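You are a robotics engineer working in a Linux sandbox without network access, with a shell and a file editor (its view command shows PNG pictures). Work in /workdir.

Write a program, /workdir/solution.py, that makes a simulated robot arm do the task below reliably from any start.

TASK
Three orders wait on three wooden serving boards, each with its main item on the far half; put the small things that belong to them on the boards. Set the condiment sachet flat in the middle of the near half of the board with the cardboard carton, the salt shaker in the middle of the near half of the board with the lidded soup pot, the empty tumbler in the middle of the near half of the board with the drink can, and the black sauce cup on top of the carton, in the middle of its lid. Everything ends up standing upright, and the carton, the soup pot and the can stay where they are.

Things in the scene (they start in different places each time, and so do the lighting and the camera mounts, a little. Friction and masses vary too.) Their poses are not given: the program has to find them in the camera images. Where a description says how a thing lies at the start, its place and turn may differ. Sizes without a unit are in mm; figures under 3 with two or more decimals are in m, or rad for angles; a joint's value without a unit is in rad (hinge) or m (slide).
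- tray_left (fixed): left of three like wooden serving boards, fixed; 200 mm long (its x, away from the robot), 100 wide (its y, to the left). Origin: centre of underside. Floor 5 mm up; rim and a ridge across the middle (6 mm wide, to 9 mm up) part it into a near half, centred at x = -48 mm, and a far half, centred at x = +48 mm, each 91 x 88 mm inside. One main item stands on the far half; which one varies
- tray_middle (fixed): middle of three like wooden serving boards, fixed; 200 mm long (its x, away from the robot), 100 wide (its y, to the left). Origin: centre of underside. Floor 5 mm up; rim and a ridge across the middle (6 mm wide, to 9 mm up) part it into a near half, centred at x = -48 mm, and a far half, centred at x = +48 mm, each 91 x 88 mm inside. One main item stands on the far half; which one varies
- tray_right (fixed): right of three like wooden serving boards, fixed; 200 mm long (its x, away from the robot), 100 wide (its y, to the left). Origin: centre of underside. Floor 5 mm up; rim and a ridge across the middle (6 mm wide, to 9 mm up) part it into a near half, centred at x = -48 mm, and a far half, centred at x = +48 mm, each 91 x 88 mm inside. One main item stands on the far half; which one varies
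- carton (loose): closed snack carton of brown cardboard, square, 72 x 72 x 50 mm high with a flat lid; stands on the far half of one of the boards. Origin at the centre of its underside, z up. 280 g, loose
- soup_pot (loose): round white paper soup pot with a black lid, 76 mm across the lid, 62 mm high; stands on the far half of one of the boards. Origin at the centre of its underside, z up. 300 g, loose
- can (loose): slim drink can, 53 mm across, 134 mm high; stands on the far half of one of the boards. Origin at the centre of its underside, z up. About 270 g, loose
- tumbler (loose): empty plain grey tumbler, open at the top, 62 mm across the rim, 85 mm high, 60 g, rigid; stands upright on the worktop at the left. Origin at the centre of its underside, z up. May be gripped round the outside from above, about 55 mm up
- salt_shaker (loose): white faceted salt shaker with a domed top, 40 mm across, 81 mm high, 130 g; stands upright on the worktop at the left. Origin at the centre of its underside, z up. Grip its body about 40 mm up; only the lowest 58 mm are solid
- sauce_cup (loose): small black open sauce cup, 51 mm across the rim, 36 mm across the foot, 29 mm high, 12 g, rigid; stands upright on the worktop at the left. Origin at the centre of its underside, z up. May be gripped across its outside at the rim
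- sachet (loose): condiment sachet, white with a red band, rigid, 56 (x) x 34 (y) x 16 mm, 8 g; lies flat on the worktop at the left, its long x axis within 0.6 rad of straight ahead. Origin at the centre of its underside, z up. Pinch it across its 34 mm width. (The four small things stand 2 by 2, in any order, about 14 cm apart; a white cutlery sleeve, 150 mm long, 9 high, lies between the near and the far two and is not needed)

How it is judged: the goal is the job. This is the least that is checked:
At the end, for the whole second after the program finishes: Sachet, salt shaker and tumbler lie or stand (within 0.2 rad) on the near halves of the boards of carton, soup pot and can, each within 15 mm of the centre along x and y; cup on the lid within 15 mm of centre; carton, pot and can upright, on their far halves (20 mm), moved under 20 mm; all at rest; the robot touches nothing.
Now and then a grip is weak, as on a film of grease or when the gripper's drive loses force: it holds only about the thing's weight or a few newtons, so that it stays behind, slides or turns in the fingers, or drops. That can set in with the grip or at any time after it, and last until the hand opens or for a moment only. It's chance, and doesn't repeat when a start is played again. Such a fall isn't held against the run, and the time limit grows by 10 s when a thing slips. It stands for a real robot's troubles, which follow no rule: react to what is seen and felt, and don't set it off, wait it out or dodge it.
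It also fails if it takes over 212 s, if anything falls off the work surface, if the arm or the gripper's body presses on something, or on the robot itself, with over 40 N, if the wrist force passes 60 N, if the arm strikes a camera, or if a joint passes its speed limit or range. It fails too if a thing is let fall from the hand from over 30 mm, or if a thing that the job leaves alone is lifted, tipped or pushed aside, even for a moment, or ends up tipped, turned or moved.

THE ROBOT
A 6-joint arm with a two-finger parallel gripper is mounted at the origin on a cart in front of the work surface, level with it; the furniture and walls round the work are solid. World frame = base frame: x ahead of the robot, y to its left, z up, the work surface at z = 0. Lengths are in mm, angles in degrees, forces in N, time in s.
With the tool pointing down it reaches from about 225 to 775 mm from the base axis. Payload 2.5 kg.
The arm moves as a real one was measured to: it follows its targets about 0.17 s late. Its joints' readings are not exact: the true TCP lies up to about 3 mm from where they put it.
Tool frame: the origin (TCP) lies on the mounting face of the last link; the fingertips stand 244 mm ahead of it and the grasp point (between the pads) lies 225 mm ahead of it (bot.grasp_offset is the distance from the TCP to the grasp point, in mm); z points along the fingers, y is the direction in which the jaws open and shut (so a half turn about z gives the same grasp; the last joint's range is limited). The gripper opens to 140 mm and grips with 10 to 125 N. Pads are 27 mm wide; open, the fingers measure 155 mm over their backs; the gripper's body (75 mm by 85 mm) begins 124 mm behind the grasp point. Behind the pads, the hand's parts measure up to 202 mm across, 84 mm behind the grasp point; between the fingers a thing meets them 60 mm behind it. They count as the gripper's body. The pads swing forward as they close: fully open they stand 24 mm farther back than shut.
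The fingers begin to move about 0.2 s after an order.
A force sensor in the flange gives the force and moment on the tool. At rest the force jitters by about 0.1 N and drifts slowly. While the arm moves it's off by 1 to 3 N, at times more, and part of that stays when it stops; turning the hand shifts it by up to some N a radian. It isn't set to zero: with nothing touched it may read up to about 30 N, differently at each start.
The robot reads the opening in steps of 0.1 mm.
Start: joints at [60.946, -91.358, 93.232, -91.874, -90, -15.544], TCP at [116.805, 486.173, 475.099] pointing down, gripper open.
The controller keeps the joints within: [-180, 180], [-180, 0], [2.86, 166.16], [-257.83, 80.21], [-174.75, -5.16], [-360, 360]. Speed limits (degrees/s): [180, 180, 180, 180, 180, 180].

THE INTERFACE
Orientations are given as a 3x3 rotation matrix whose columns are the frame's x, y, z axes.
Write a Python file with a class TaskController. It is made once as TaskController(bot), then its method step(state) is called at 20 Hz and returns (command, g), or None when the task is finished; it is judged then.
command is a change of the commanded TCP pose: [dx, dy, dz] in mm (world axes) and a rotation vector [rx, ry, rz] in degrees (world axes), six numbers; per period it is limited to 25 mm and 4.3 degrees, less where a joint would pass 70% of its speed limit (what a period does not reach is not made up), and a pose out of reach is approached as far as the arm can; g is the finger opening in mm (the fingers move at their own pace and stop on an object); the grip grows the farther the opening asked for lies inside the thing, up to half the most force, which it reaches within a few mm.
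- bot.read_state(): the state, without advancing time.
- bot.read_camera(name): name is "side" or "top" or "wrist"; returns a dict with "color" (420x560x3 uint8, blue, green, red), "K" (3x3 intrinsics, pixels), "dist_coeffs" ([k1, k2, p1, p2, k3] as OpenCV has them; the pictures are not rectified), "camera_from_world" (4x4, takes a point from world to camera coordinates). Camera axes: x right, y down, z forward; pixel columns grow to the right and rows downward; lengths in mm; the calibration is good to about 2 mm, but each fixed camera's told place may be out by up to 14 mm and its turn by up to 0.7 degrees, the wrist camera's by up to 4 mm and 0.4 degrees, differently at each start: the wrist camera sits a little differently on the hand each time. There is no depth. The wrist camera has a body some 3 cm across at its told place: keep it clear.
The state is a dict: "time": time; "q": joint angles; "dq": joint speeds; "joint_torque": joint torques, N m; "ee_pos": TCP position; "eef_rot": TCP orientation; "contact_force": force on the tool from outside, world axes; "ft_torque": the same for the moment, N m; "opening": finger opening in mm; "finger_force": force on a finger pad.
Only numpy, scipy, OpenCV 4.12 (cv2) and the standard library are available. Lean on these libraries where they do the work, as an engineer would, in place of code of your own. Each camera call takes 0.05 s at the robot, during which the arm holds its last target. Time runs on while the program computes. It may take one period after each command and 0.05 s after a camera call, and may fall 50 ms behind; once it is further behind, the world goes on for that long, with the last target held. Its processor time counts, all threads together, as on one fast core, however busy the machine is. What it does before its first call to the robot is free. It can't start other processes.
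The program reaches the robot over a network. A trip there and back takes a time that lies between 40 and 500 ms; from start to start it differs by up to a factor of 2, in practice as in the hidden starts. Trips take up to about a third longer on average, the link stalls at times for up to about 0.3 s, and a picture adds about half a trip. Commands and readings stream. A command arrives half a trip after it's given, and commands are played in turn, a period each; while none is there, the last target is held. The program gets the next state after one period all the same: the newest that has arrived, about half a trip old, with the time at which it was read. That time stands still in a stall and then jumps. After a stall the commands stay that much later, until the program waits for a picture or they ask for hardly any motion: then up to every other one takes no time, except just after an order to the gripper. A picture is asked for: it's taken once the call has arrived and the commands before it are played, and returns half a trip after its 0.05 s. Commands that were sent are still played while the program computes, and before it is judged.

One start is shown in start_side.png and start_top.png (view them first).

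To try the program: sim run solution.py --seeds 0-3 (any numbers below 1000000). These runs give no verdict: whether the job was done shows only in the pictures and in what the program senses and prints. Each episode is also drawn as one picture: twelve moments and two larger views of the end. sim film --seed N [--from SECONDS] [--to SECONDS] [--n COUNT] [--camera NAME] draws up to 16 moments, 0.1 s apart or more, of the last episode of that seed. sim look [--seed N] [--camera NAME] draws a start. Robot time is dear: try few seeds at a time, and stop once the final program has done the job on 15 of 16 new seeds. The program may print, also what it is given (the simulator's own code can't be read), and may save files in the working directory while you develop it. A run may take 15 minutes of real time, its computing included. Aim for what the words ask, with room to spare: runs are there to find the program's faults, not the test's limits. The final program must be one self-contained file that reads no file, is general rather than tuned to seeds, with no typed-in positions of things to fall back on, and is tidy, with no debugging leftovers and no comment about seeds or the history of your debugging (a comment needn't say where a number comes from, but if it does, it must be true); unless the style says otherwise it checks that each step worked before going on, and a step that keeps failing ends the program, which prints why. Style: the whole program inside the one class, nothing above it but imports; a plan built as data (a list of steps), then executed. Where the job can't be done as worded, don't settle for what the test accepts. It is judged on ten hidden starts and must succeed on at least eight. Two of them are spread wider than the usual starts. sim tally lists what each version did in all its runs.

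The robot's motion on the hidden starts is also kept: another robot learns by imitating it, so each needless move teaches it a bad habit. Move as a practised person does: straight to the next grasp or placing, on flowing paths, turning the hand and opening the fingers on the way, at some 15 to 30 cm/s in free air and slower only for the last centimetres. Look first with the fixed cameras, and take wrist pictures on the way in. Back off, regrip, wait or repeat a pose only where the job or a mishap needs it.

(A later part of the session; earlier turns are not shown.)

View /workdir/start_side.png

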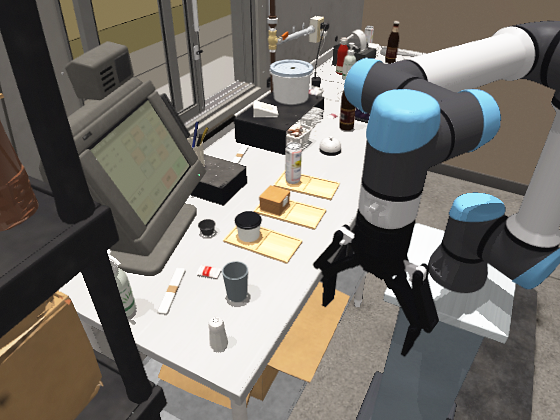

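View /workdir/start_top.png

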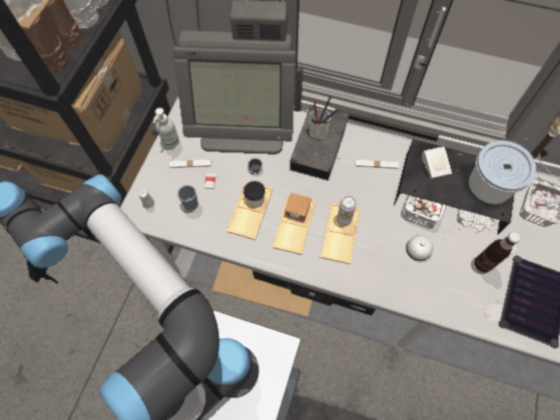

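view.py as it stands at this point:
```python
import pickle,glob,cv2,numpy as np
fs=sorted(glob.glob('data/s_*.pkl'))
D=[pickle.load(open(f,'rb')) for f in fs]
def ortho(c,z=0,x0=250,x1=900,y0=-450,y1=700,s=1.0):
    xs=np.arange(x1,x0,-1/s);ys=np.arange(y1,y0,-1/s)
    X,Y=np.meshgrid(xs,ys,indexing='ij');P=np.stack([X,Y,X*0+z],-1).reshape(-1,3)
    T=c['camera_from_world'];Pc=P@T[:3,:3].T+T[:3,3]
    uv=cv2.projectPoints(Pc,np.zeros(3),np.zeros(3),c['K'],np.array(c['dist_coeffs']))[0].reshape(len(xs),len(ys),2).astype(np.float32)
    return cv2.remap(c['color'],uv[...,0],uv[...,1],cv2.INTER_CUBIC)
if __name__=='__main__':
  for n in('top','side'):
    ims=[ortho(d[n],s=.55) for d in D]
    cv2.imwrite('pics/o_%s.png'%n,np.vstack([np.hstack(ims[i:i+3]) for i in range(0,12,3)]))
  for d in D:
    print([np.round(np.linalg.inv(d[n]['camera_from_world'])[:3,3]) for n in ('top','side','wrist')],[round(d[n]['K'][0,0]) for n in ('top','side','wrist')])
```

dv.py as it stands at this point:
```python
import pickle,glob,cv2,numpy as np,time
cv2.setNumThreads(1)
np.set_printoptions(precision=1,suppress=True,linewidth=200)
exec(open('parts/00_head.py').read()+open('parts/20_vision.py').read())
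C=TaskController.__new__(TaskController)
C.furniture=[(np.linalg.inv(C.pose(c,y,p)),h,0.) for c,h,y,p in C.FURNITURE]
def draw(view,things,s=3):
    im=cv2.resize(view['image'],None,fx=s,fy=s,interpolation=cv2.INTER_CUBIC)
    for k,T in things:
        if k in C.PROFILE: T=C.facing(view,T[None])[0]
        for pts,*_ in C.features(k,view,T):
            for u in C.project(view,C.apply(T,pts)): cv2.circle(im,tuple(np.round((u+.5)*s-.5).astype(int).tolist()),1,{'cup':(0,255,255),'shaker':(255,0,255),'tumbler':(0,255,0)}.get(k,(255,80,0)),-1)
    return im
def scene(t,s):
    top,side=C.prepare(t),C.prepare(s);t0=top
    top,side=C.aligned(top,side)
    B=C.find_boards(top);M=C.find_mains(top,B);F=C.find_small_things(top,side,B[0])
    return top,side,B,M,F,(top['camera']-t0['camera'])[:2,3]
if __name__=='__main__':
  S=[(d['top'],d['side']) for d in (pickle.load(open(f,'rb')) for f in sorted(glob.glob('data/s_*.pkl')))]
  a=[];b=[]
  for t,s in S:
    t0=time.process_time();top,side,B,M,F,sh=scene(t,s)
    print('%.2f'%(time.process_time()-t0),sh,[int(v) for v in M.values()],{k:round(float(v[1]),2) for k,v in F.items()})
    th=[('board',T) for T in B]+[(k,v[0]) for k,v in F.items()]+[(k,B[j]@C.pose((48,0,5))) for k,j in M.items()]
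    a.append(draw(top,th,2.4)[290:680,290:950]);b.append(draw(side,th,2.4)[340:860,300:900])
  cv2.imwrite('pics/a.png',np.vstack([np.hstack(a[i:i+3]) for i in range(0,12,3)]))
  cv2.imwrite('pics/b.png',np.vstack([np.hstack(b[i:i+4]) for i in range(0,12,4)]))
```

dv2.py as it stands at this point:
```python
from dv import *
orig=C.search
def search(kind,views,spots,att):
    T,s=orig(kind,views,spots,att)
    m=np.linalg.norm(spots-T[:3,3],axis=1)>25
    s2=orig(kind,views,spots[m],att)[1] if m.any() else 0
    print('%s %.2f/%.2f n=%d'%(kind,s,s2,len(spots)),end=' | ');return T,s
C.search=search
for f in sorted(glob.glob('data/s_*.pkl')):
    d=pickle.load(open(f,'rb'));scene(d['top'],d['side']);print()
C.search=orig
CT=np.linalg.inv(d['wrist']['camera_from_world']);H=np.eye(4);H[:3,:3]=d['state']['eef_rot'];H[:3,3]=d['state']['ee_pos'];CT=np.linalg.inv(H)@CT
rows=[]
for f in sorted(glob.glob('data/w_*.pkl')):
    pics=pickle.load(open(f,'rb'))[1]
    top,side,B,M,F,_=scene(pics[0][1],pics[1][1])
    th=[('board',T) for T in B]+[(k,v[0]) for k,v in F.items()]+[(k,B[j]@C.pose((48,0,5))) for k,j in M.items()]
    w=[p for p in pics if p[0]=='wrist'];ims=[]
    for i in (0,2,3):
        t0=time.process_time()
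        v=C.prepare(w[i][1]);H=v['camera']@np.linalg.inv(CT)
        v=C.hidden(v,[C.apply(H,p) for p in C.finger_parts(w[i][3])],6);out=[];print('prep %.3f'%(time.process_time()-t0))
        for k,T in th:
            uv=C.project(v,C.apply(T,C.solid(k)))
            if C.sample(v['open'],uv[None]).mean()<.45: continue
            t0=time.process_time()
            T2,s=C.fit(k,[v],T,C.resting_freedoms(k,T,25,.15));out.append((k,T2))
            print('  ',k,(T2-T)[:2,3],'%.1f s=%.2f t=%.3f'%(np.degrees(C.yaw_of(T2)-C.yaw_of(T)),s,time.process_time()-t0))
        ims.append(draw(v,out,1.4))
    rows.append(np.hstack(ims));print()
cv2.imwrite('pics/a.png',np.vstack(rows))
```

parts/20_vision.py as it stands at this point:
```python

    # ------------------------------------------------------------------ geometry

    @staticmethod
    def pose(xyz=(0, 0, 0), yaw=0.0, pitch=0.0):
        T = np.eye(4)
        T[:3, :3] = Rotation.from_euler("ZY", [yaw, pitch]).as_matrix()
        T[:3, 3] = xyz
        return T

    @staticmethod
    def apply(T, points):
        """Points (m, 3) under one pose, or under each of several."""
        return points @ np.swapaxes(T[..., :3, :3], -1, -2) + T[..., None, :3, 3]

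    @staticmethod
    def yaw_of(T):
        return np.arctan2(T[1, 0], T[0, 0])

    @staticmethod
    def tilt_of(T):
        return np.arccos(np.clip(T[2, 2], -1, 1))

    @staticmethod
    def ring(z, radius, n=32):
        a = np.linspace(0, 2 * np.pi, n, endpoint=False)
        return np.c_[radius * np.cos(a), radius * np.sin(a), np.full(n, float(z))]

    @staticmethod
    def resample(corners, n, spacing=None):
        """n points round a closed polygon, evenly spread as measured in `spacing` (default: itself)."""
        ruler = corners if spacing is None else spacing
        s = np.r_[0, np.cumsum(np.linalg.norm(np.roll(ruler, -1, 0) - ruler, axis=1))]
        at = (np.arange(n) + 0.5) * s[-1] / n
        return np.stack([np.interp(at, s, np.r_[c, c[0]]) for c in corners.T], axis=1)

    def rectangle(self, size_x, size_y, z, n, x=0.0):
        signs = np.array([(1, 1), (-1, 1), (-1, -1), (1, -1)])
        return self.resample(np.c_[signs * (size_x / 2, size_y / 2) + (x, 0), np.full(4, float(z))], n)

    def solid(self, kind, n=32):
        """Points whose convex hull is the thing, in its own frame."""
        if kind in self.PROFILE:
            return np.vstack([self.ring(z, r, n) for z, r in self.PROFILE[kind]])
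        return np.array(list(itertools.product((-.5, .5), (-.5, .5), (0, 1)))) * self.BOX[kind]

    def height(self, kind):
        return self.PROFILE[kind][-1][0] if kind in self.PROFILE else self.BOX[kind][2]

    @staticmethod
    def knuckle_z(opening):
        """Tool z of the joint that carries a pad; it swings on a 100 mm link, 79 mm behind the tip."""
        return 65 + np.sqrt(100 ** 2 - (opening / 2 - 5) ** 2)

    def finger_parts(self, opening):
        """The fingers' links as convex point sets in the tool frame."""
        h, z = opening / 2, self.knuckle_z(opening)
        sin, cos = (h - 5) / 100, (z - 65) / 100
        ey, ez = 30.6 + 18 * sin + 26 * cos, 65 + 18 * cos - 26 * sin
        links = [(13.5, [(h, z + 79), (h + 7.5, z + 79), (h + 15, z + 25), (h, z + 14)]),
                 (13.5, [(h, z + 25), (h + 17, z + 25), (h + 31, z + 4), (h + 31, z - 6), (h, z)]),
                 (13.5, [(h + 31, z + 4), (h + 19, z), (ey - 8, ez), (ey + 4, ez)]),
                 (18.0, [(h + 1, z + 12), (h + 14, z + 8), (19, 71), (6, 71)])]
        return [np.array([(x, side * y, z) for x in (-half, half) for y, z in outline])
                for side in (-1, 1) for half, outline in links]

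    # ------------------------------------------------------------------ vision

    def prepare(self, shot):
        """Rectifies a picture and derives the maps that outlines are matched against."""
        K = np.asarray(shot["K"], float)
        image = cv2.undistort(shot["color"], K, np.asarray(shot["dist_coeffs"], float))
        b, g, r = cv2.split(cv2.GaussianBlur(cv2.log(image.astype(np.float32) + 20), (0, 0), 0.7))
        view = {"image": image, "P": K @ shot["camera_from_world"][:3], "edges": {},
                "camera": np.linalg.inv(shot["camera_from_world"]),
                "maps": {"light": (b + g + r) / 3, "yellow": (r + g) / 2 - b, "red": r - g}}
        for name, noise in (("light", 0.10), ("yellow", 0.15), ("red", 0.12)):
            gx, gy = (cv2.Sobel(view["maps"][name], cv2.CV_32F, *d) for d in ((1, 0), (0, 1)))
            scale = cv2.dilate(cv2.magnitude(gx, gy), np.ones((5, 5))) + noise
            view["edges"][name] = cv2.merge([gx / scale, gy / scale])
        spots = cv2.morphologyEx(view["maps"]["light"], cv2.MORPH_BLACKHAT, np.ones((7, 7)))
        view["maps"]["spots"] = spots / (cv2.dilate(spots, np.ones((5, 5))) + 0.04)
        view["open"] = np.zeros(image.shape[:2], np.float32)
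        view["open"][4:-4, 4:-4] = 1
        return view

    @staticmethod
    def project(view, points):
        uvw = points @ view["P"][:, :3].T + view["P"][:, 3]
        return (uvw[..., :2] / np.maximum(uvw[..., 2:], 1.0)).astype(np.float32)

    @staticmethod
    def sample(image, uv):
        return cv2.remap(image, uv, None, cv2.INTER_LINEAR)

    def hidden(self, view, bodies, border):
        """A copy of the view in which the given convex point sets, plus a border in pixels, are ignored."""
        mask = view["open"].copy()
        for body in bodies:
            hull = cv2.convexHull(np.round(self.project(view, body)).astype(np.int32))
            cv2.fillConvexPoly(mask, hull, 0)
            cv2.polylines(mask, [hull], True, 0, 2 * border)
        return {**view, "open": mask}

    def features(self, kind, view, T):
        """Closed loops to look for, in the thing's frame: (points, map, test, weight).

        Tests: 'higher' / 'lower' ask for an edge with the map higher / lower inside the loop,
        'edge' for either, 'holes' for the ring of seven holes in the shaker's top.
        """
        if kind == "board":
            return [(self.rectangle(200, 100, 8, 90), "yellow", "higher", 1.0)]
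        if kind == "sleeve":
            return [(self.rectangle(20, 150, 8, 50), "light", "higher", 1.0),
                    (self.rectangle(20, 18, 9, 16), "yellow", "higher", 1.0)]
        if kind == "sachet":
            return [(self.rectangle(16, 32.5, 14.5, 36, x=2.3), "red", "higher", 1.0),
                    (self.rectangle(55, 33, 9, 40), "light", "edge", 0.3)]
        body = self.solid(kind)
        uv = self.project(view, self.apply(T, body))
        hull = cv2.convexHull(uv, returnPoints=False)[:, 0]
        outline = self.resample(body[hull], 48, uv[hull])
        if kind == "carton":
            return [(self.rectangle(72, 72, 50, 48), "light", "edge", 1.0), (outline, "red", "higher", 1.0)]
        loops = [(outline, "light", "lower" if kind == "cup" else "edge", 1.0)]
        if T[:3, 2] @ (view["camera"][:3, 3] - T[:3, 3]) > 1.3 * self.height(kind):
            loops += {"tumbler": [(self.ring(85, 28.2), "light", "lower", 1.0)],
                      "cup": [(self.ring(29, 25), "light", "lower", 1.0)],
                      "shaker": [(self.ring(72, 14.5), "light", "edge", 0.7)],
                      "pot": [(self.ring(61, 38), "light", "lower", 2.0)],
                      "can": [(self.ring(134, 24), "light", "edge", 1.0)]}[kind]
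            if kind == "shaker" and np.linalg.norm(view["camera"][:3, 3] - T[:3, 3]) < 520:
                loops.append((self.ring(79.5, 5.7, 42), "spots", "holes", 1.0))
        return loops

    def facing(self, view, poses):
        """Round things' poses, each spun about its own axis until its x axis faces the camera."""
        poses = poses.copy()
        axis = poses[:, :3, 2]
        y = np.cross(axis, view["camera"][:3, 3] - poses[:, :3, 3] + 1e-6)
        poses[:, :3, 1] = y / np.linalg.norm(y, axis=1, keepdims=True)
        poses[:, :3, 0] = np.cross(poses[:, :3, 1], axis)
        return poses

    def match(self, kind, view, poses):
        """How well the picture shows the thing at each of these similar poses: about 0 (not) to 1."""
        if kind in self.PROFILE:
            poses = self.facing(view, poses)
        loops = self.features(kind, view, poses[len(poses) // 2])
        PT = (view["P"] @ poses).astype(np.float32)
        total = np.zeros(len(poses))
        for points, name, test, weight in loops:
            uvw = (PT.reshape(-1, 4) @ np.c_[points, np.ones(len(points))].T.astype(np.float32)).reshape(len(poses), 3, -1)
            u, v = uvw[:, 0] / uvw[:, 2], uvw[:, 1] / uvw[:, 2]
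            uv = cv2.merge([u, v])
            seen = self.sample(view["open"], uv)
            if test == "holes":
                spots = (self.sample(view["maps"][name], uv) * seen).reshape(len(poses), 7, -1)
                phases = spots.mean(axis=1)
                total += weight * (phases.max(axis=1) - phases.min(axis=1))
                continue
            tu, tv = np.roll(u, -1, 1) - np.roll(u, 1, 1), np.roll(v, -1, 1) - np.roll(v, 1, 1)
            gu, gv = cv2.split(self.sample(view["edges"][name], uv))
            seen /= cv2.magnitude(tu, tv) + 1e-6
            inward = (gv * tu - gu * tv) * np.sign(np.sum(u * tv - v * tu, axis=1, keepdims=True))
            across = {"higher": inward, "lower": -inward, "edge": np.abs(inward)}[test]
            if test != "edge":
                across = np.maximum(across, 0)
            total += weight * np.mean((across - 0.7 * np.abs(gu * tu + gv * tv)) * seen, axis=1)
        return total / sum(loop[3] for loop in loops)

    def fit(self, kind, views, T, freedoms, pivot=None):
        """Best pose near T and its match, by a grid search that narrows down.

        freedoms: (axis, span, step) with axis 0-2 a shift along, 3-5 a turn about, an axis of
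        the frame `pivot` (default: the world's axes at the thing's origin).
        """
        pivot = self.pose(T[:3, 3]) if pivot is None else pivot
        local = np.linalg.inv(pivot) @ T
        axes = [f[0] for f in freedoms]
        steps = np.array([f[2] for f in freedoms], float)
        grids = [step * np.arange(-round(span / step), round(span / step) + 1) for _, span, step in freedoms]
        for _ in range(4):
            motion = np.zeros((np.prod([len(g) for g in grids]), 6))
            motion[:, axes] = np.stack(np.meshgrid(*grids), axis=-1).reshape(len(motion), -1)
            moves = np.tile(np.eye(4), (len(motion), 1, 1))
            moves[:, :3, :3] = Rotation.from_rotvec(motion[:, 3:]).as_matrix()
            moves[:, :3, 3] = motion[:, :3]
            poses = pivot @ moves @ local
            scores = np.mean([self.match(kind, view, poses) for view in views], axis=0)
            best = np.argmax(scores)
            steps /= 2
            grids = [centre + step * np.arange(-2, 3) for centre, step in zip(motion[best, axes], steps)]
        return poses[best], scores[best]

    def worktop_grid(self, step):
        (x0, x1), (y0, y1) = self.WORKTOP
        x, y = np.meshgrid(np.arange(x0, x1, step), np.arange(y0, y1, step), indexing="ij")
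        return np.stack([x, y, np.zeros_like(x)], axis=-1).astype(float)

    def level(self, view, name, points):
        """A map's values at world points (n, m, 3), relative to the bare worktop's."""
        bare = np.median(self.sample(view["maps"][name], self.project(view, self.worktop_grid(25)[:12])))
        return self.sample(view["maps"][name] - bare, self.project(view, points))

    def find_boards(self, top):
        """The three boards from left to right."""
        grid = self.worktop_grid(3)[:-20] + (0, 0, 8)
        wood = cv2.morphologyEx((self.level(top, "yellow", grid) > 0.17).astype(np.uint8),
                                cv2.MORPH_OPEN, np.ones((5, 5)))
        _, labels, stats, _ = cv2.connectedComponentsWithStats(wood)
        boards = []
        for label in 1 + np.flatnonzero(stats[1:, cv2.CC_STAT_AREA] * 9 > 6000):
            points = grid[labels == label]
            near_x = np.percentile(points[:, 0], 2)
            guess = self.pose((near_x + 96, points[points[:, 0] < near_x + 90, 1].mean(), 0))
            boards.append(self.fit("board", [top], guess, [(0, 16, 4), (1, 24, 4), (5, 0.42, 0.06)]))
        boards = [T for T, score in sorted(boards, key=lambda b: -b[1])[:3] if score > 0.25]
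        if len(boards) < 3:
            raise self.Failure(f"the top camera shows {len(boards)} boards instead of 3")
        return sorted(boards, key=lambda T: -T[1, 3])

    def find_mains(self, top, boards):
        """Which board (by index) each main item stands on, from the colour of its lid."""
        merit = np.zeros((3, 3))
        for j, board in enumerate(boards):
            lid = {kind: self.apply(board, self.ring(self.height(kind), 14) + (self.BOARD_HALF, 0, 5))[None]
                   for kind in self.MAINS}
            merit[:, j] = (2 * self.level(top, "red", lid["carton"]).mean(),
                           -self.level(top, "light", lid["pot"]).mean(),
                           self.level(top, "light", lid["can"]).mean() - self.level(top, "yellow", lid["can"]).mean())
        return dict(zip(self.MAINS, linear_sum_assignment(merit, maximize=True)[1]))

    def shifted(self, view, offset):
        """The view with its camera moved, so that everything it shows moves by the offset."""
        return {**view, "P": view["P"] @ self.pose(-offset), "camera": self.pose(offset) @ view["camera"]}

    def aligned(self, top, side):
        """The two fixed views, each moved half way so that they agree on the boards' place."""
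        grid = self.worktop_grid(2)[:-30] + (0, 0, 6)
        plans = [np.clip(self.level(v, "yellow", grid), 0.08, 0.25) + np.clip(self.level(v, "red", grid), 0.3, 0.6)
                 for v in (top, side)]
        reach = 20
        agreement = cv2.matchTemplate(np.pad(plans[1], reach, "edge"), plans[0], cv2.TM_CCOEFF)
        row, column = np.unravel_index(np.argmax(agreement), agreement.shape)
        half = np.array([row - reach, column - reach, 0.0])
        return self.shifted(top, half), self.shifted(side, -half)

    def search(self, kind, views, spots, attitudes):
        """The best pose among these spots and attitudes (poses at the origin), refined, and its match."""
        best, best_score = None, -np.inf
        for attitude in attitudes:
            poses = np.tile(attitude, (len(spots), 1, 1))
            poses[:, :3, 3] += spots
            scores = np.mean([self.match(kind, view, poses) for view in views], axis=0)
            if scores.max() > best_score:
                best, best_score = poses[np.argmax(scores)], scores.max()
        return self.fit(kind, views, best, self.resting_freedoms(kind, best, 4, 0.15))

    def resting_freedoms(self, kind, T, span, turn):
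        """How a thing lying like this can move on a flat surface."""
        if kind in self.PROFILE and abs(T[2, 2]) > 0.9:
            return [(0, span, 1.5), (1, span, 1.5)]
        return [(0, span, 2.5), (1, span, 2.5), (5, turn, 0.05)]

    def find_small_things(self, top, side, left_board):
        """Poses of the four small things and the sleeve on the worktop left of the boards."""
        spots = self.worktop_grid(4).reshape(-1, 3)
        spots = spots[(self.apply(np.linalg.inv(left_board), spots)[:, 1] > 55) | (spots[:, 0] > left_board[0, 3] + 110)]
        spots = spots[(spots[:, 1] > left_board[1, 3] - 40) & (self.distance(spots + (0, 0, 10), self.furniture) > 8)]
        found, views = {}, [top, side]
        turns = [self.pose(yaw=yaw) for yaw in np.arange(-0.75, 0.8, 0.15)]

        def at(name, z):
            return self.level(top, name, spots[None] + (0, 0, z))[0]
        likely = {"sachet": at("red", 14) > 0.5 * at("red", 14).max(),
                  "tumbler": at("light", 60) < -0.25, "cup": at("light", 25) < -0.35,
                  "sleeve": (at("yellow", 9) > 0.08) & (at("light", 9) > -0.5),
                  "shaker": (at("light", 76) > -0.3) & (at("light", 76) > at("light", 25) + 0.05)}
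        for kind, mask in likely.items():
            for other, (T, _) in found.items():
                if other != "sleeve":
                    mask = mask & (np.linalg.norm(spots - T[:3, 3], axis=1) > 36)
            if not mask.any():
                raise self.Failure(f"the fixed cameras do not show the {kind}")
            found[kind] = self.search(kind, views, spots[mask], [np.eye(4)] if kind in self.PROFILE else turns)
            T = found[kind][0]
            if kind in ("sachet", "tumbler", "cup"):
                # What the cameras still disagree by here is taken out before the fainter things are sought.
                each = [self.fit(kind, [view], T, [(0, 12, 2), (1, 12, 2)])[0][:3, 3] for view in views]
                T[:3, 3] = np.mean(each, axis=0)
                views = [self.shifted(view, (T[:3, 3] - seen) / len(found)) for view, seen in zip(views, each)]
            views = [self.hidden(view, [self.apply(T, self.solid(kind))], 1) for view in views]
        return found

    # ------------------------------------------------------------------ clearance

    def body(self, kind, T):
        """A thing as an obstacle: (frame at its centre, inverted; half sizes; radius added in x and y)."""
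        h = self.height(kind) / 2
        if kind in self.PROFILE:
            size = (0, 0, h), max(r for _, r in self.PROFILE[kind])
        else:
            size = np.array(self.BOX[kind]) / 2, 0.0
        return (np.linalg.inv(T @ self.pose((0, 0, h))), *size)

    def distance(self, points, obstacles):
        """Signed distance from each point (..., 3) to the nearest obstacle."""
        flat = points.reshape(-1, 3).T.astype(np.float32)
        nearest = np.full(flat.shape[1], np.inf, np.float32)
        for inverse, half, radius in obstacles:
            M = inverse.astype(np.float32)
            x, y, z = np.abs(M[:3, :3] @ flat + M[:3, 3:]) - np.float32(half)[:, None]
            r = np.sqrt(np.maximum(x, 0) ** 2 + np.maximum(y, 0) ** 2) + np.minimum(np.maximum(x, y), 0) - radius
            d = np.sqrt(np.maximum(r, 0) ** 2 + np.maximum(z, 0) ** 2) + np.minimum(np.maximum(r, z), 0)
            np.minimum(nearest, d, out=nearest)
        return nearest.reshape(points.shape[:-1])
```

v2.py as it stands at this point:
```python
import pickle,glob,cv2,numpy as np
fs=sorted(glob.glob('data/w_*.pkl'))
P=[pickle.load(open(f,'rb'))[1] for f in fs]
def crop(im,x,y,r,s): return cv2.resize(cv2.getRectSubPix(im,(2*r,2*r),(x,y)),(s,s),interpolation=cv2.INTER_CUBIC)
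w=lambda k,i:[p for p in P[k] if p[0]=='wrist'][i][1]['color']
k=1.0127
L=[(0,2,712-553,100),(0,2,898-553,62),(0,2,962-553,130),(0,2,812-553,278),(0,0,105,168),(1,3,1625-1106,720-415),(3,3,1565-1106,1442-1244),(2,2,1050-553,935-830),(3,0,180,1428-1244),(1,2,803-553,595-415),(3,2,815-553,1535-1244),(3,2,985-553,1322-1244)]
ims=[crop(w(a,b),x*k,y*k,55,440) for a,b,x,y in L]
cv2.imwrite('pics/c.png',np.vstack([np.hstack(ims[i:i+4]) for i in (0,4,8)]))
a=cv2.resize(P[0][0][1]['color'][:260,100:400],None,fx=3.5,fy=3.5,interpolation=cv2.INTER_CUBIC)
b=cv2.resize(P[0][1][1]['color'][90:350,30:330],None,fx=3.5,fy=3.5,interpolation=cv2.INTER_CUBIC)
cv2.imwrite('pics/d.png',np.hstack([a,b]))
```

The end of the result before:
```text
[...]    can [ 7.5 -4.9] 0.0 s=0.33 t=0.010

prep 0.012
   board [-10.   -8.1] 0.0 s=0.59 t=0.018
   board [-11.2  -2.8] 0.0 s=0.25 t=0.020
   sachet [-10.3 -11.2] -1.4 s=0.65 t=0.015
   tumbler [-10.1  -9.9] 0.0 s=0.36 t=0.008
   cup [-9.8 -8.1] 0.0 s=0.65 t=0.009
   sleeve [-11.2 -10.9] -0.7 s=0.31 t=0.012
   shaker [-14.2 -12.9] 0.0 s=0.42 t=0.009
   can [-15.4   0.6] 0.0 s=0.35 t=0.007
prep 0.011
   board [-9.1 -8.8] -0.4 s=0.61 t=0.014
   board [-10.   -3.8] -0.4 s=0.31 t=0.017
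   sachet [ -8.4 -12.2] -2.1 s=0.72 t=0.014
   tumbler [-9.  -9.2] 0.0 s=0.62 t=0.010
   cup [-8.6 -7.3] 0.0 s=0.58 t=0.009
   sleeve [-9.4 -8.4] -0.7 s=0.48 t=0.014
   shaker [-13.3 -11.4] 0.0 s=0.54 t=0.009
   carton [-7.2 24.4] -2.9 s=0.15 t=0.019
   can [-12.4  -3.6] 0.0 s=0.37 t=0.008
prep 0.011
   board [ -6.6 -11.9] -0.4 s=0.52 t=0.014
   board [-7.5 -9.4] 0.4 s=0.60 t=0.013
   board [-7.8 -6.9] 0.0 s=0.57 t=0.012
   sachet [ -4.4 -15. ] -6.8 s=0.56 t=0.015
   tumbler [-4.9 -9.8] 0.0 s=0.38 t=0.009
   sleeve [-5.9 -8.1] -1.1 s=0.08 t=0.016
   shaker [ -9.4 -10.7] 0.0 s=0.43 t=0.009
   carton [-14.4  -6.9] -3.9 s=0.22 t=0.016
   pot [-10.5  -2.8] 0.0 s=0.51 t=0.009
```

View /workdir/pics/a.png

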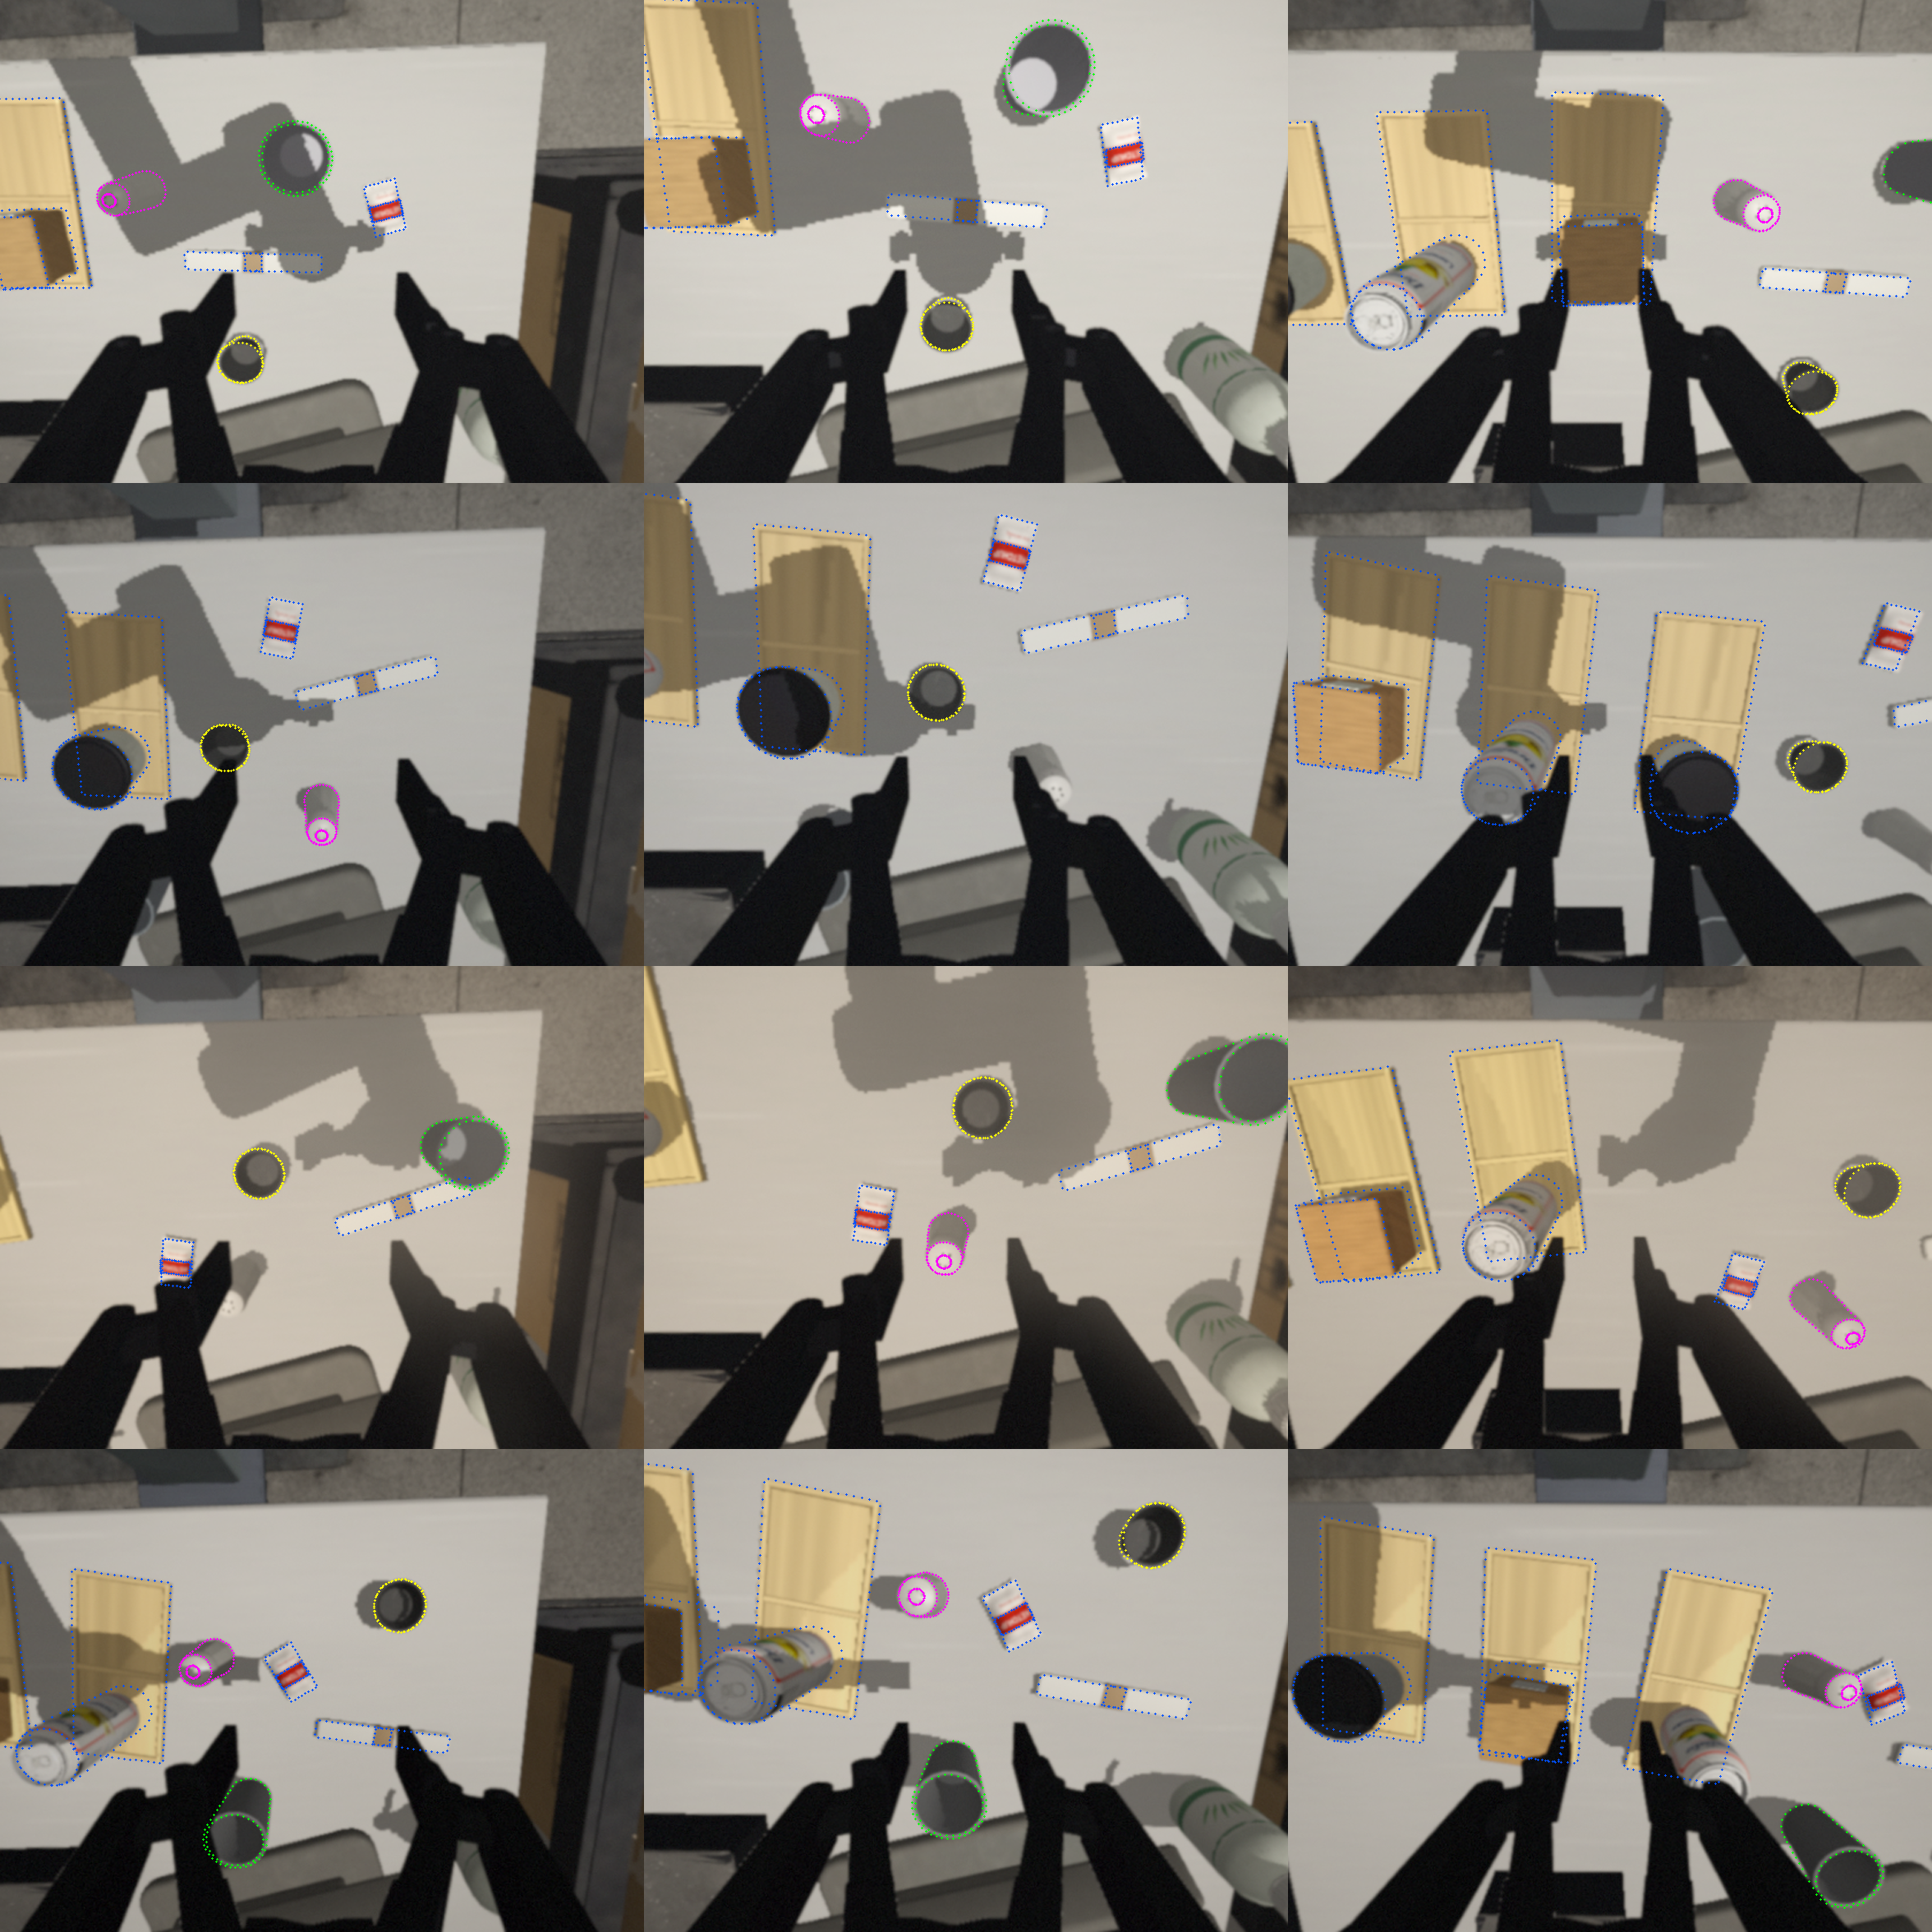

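```bash
cd /workdir; python3 - <<'E'
s=open('parts/20_vision.py').read()
a=s.index('    def search(');b=s.index('    def resting_freedoms')
s=s[:a]+'''    def search(self, kind, views, grid, allowed, attitudes):
        """The thing's best pose on a 3 mm grid of spots, and its match.

        The views are matched one by one and may disagree on its place by about a centimetre.
        """
        slack = cv2.getStructuringElement(cv2.MORPH_ELLIPSE, (7, 7))
        near = cv2.dilate(allowed.astype(np.uint8), slack) > 0
        best, best_score = None, -np.inf
        for attitude in attitudes:
            poses = np.tile(attitude, (near.sum(), 1, 1))
            poses[:, :3, 3] += grid[near]
            total = np.zeros(near.shape, np.float32)
            for view in views:
                scores = np.zeros_like(total)
                scores[near] = self.match(kind, view, poses)
                total += cv2.dilate(scores, slack) + 0.1 * scores
            if total[allowed].max() > best_score:
                best, best_score = poses[allowed[near]][np.argmax(total[allowed])], total[allowed].max()
        fits = [self.fit(kind, view, best, self.resting_freedoms(kind, best, 10, 0.15)) for view in views]
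        T = max(fits, key=lambda f: f[1])[0].copy()
        T[:3, 3] = np.average([f[0][:3, 3] for f in fits], axis=0, weights=[max(f[1], 0.01) ** 2 for f in fits])
        return T, np.mean([f[1] for f in fits])

'''+s[b:]
a=s.index('    def find_small_things(');b=s.index('    # ------------------------------------------------------------------ clearance')
s=s[:a]+'''    def find_small_things(self, top, side, left_board):
        """Poses and matches of the four small things and the sleeve on the worktop left of the boards."""
        grid = self.worktop_grid(3)
        on_board = self.apply(np.linalg.inv(left_board), grid)
        free = (on_board[..., 1] > 55) | ((on_board[..., 0] > 110) & (on_board[..., 1] > -40))
        free &= self.distance(grid + (0, 0, 10), self.furniture) > 10
        free[:6] = free[:, -8:] = False

        def at(name, z):
            return self.level(top, name, grid + (0, 0, z))
        likely = {"sachet": at("red", 12) > 0.6 * at("red", 12)[free].max(),
                  "tumbler": at("light", 60) < -0.25, "cup": at("light", 25) < -0.35,
                  "sleeve": (at("yellow", 9) > 0.12) & (at("light", 9) > -0.5),
                  "shaker": (at("light", 76) > -0.3) & (at("light", 76) > at("light", 25) + 0.03)}
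        found, views = {}, [self.hidden(view, self.furniture_corners, 2) for view in (top, side)]
        turns = [self.pose(yaw=yaw) for yaw in np.arange(-0.75, 0.8, 0.15)]
        for kind, allowed in likely.items():
            if not (allowed & free).any():
                raise self.Failure(f"the fixed cameras do not show the {kind}")
            found[kind] = self.search(kind, views, grid, allowed & free, [np.eye(4)] if kind in self.PROFILE else turns)
            free &= self.distance(grid + (0, 0, 4), [self.body(kind, found[kind][0])]) > 12
        return found

'''+s[b:]
s=s.replace('def fit(self, kind, views,','def fit(self, kind, view,').replace('np.mean([self.match(kind, view, poses) for view in views], axis=0)','self.match(kind, view, poses)').replace('self.fit("board", [top]','self.fit("board", top')
s=s.replace('self.rectangle(16, 32.5, 14.5, 36, x=2.3)','self.rectangle(16, 33, 12, 36, x=2.3)')
s=s.replace('views = {}, [self.hidden(view, self.furniture_corners, 2) for view in (top, side)]','views = {}, (top, side)')
open('parts/20_vision.py','w').write(s)
E
cat > dv2.py <<'E'
from dv import *
from view import ortho
orig=C.search
def search(kind,views,g,al,att):
    T,s=orig(kind,views,g,al,att)
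    m=al&(np.linalg.norm(g-T[:3,3],axis=-1)>30)
    T2,s2=orig(kind,views,g,m,att) if m.any() else (T,0)
    print('%s %.2f/%.2f'%(kind,s,s2),T2[:2,3] if kind=='shaker' else '',end=' | ');return T,s
C.search=search
for f in sorted(glob.glob('data/s_*.pkl')):
    d=pickle.load(open(f,'rb'));scene(d['top'],d['side']);print()
ims=[]
for f in sorted(glob.glob('data/w_*.pkl')):
    pics=pickle.load(open(f,'rb'))[1]
    top,side,B,M,F,_=scene(pics[0][1],pics[1][1]);print()
    w=[p for p in pics if p[0]=='wrist']
    for i in (3,4):
        v=C.prepare(w[i][1]);T=B[M['carton']]@C.pose((48,0,5));T,s=C.fit('carton',v,T,C.resting_freedoms('carton',T,25,.2));p=T[:3,3]
        im=ortho(w[i][1],55,p[0]-60,p[0]+60,p[1]-60,p[1]+60,4)[:480,:480].copy()
        for q in C.apply(T,C.rectangle(72,72,50,48)): cv2.circle(im,(int((p[1]+60-q[1])*4),int((p[0]+60-q[0])*4)),2,(0,255,0),-1)
        ims.append(im)
cv2.imwrite('pics/a.png',np.vstack([np.hstack(ims[::2]),np.hstack(ims[1::2])]))
E
OMP_NUM_THREADS=1 python3 dv2.py
```

View /workdir/pics/a.png

```text
sachet 0.56/0.00  | tumbler 0.43/0.22  | cup 0.61/0.29  | sleeve 0.53/0.00  | shaker 0.36/0.23 [734.7 488.7] | 
sachet 0.57/0.00  | tumbler 0.63/0.23  | cup 0.66/0.27  | sleeve 0.50/0.00  | shaker 0.51/0.27 [724.5 459.1] | 
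sachet 0.54/0.00  | tumbler 0.62/0.22  | cup 0.64/0.32  | sleeve 0.27/0.00  | shaker 0.38/0.23 [782.8 519.9] | 
sachet 0.58/0.00  | tumbler 0.49/0.20  | cup 0.60/0.28  | sleeve 0.48/0.00  | shaker 0.30/0.27 [764.9 508.1] | 
sachet 0.57/0.00  | tumbler 0.59/0.29  | cup 0.65/0.30  | sleeve 0.48/0.00  | shaker 0.42/0.23 [780.4 510.1] | 
sachet 0.55/0.00  | tumbler 0.52/0.23  | cup 0.64/0.30  | sleeve 0.49/0.00  | shaker 0.39/0.25 [686.3 131.8] | 
sachet 0.54/0.00  | tumbler 0.65/0.24  | cup 0.67/0.30  | sleeve 0.50/0.00  | shaker 0.37/0.29 [734.3 534.7] | 
sachet 0.57/0.00  | tumbler 0.62/0.23  | cup 0.62/0.28  | sleeve 0.50/0.00  | shaker 0.42/0.24 [506.4 392.6] | 
sachet 0.56/0.00  | tumbler 0.55/0.22  | cup 0.67/0.30  | sleeve 0.48/0.00  | shaker 0.43/0.35 [756.4 541.7] | 
sachet 0.55/0.00  | tumbler 0.46/0.20  | cup 0.60/0.33  | sleeve 0.49/0.00  | shaker 0.43/0.25 [629.4 528.9] | 
sachet 0.56/0.00  | tumbler 0.61/0.22  | cup 0.68/0.24  | sleeve 0.50/0.00  | shaker 0.37/0.21 [414.  381.7] | 
sachet 0.52/0.00  | tumbler 0.62/0.23  | cup 0.64/0.32  | sleeve 0.52/0.00  | shaker 0.33/0.27 [724.5 536.3] | 
sachet 0.57/0.00  | tumbler 0.63/0.23  | cup 0.66/0.27  | sleeve 0.50/0.00  | shaker 0.51/0.27 [724.5 459.1] | 
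sachet 0.56/0.00  | tumbler 0.43/0.22  | cup 0.61/0.29  | sleeve 0.53/0.00  | shaker 0.36/0.23 [734.7 488.7] | 
sachet 0.54/0.00  | tumbler 0.62/0.22  | cup 0.64/0.32  | sleeve 0.27/0.00  | shaker 0.38/0.23 [782.8 519.9] | 
sachet 0.58/0.00  | tumbler 0.49/0.20  | cup 0.60/0.28  | sleeve 0.48/0.00  | shaker 0.30/0.27 [764.9 508.1] |
```

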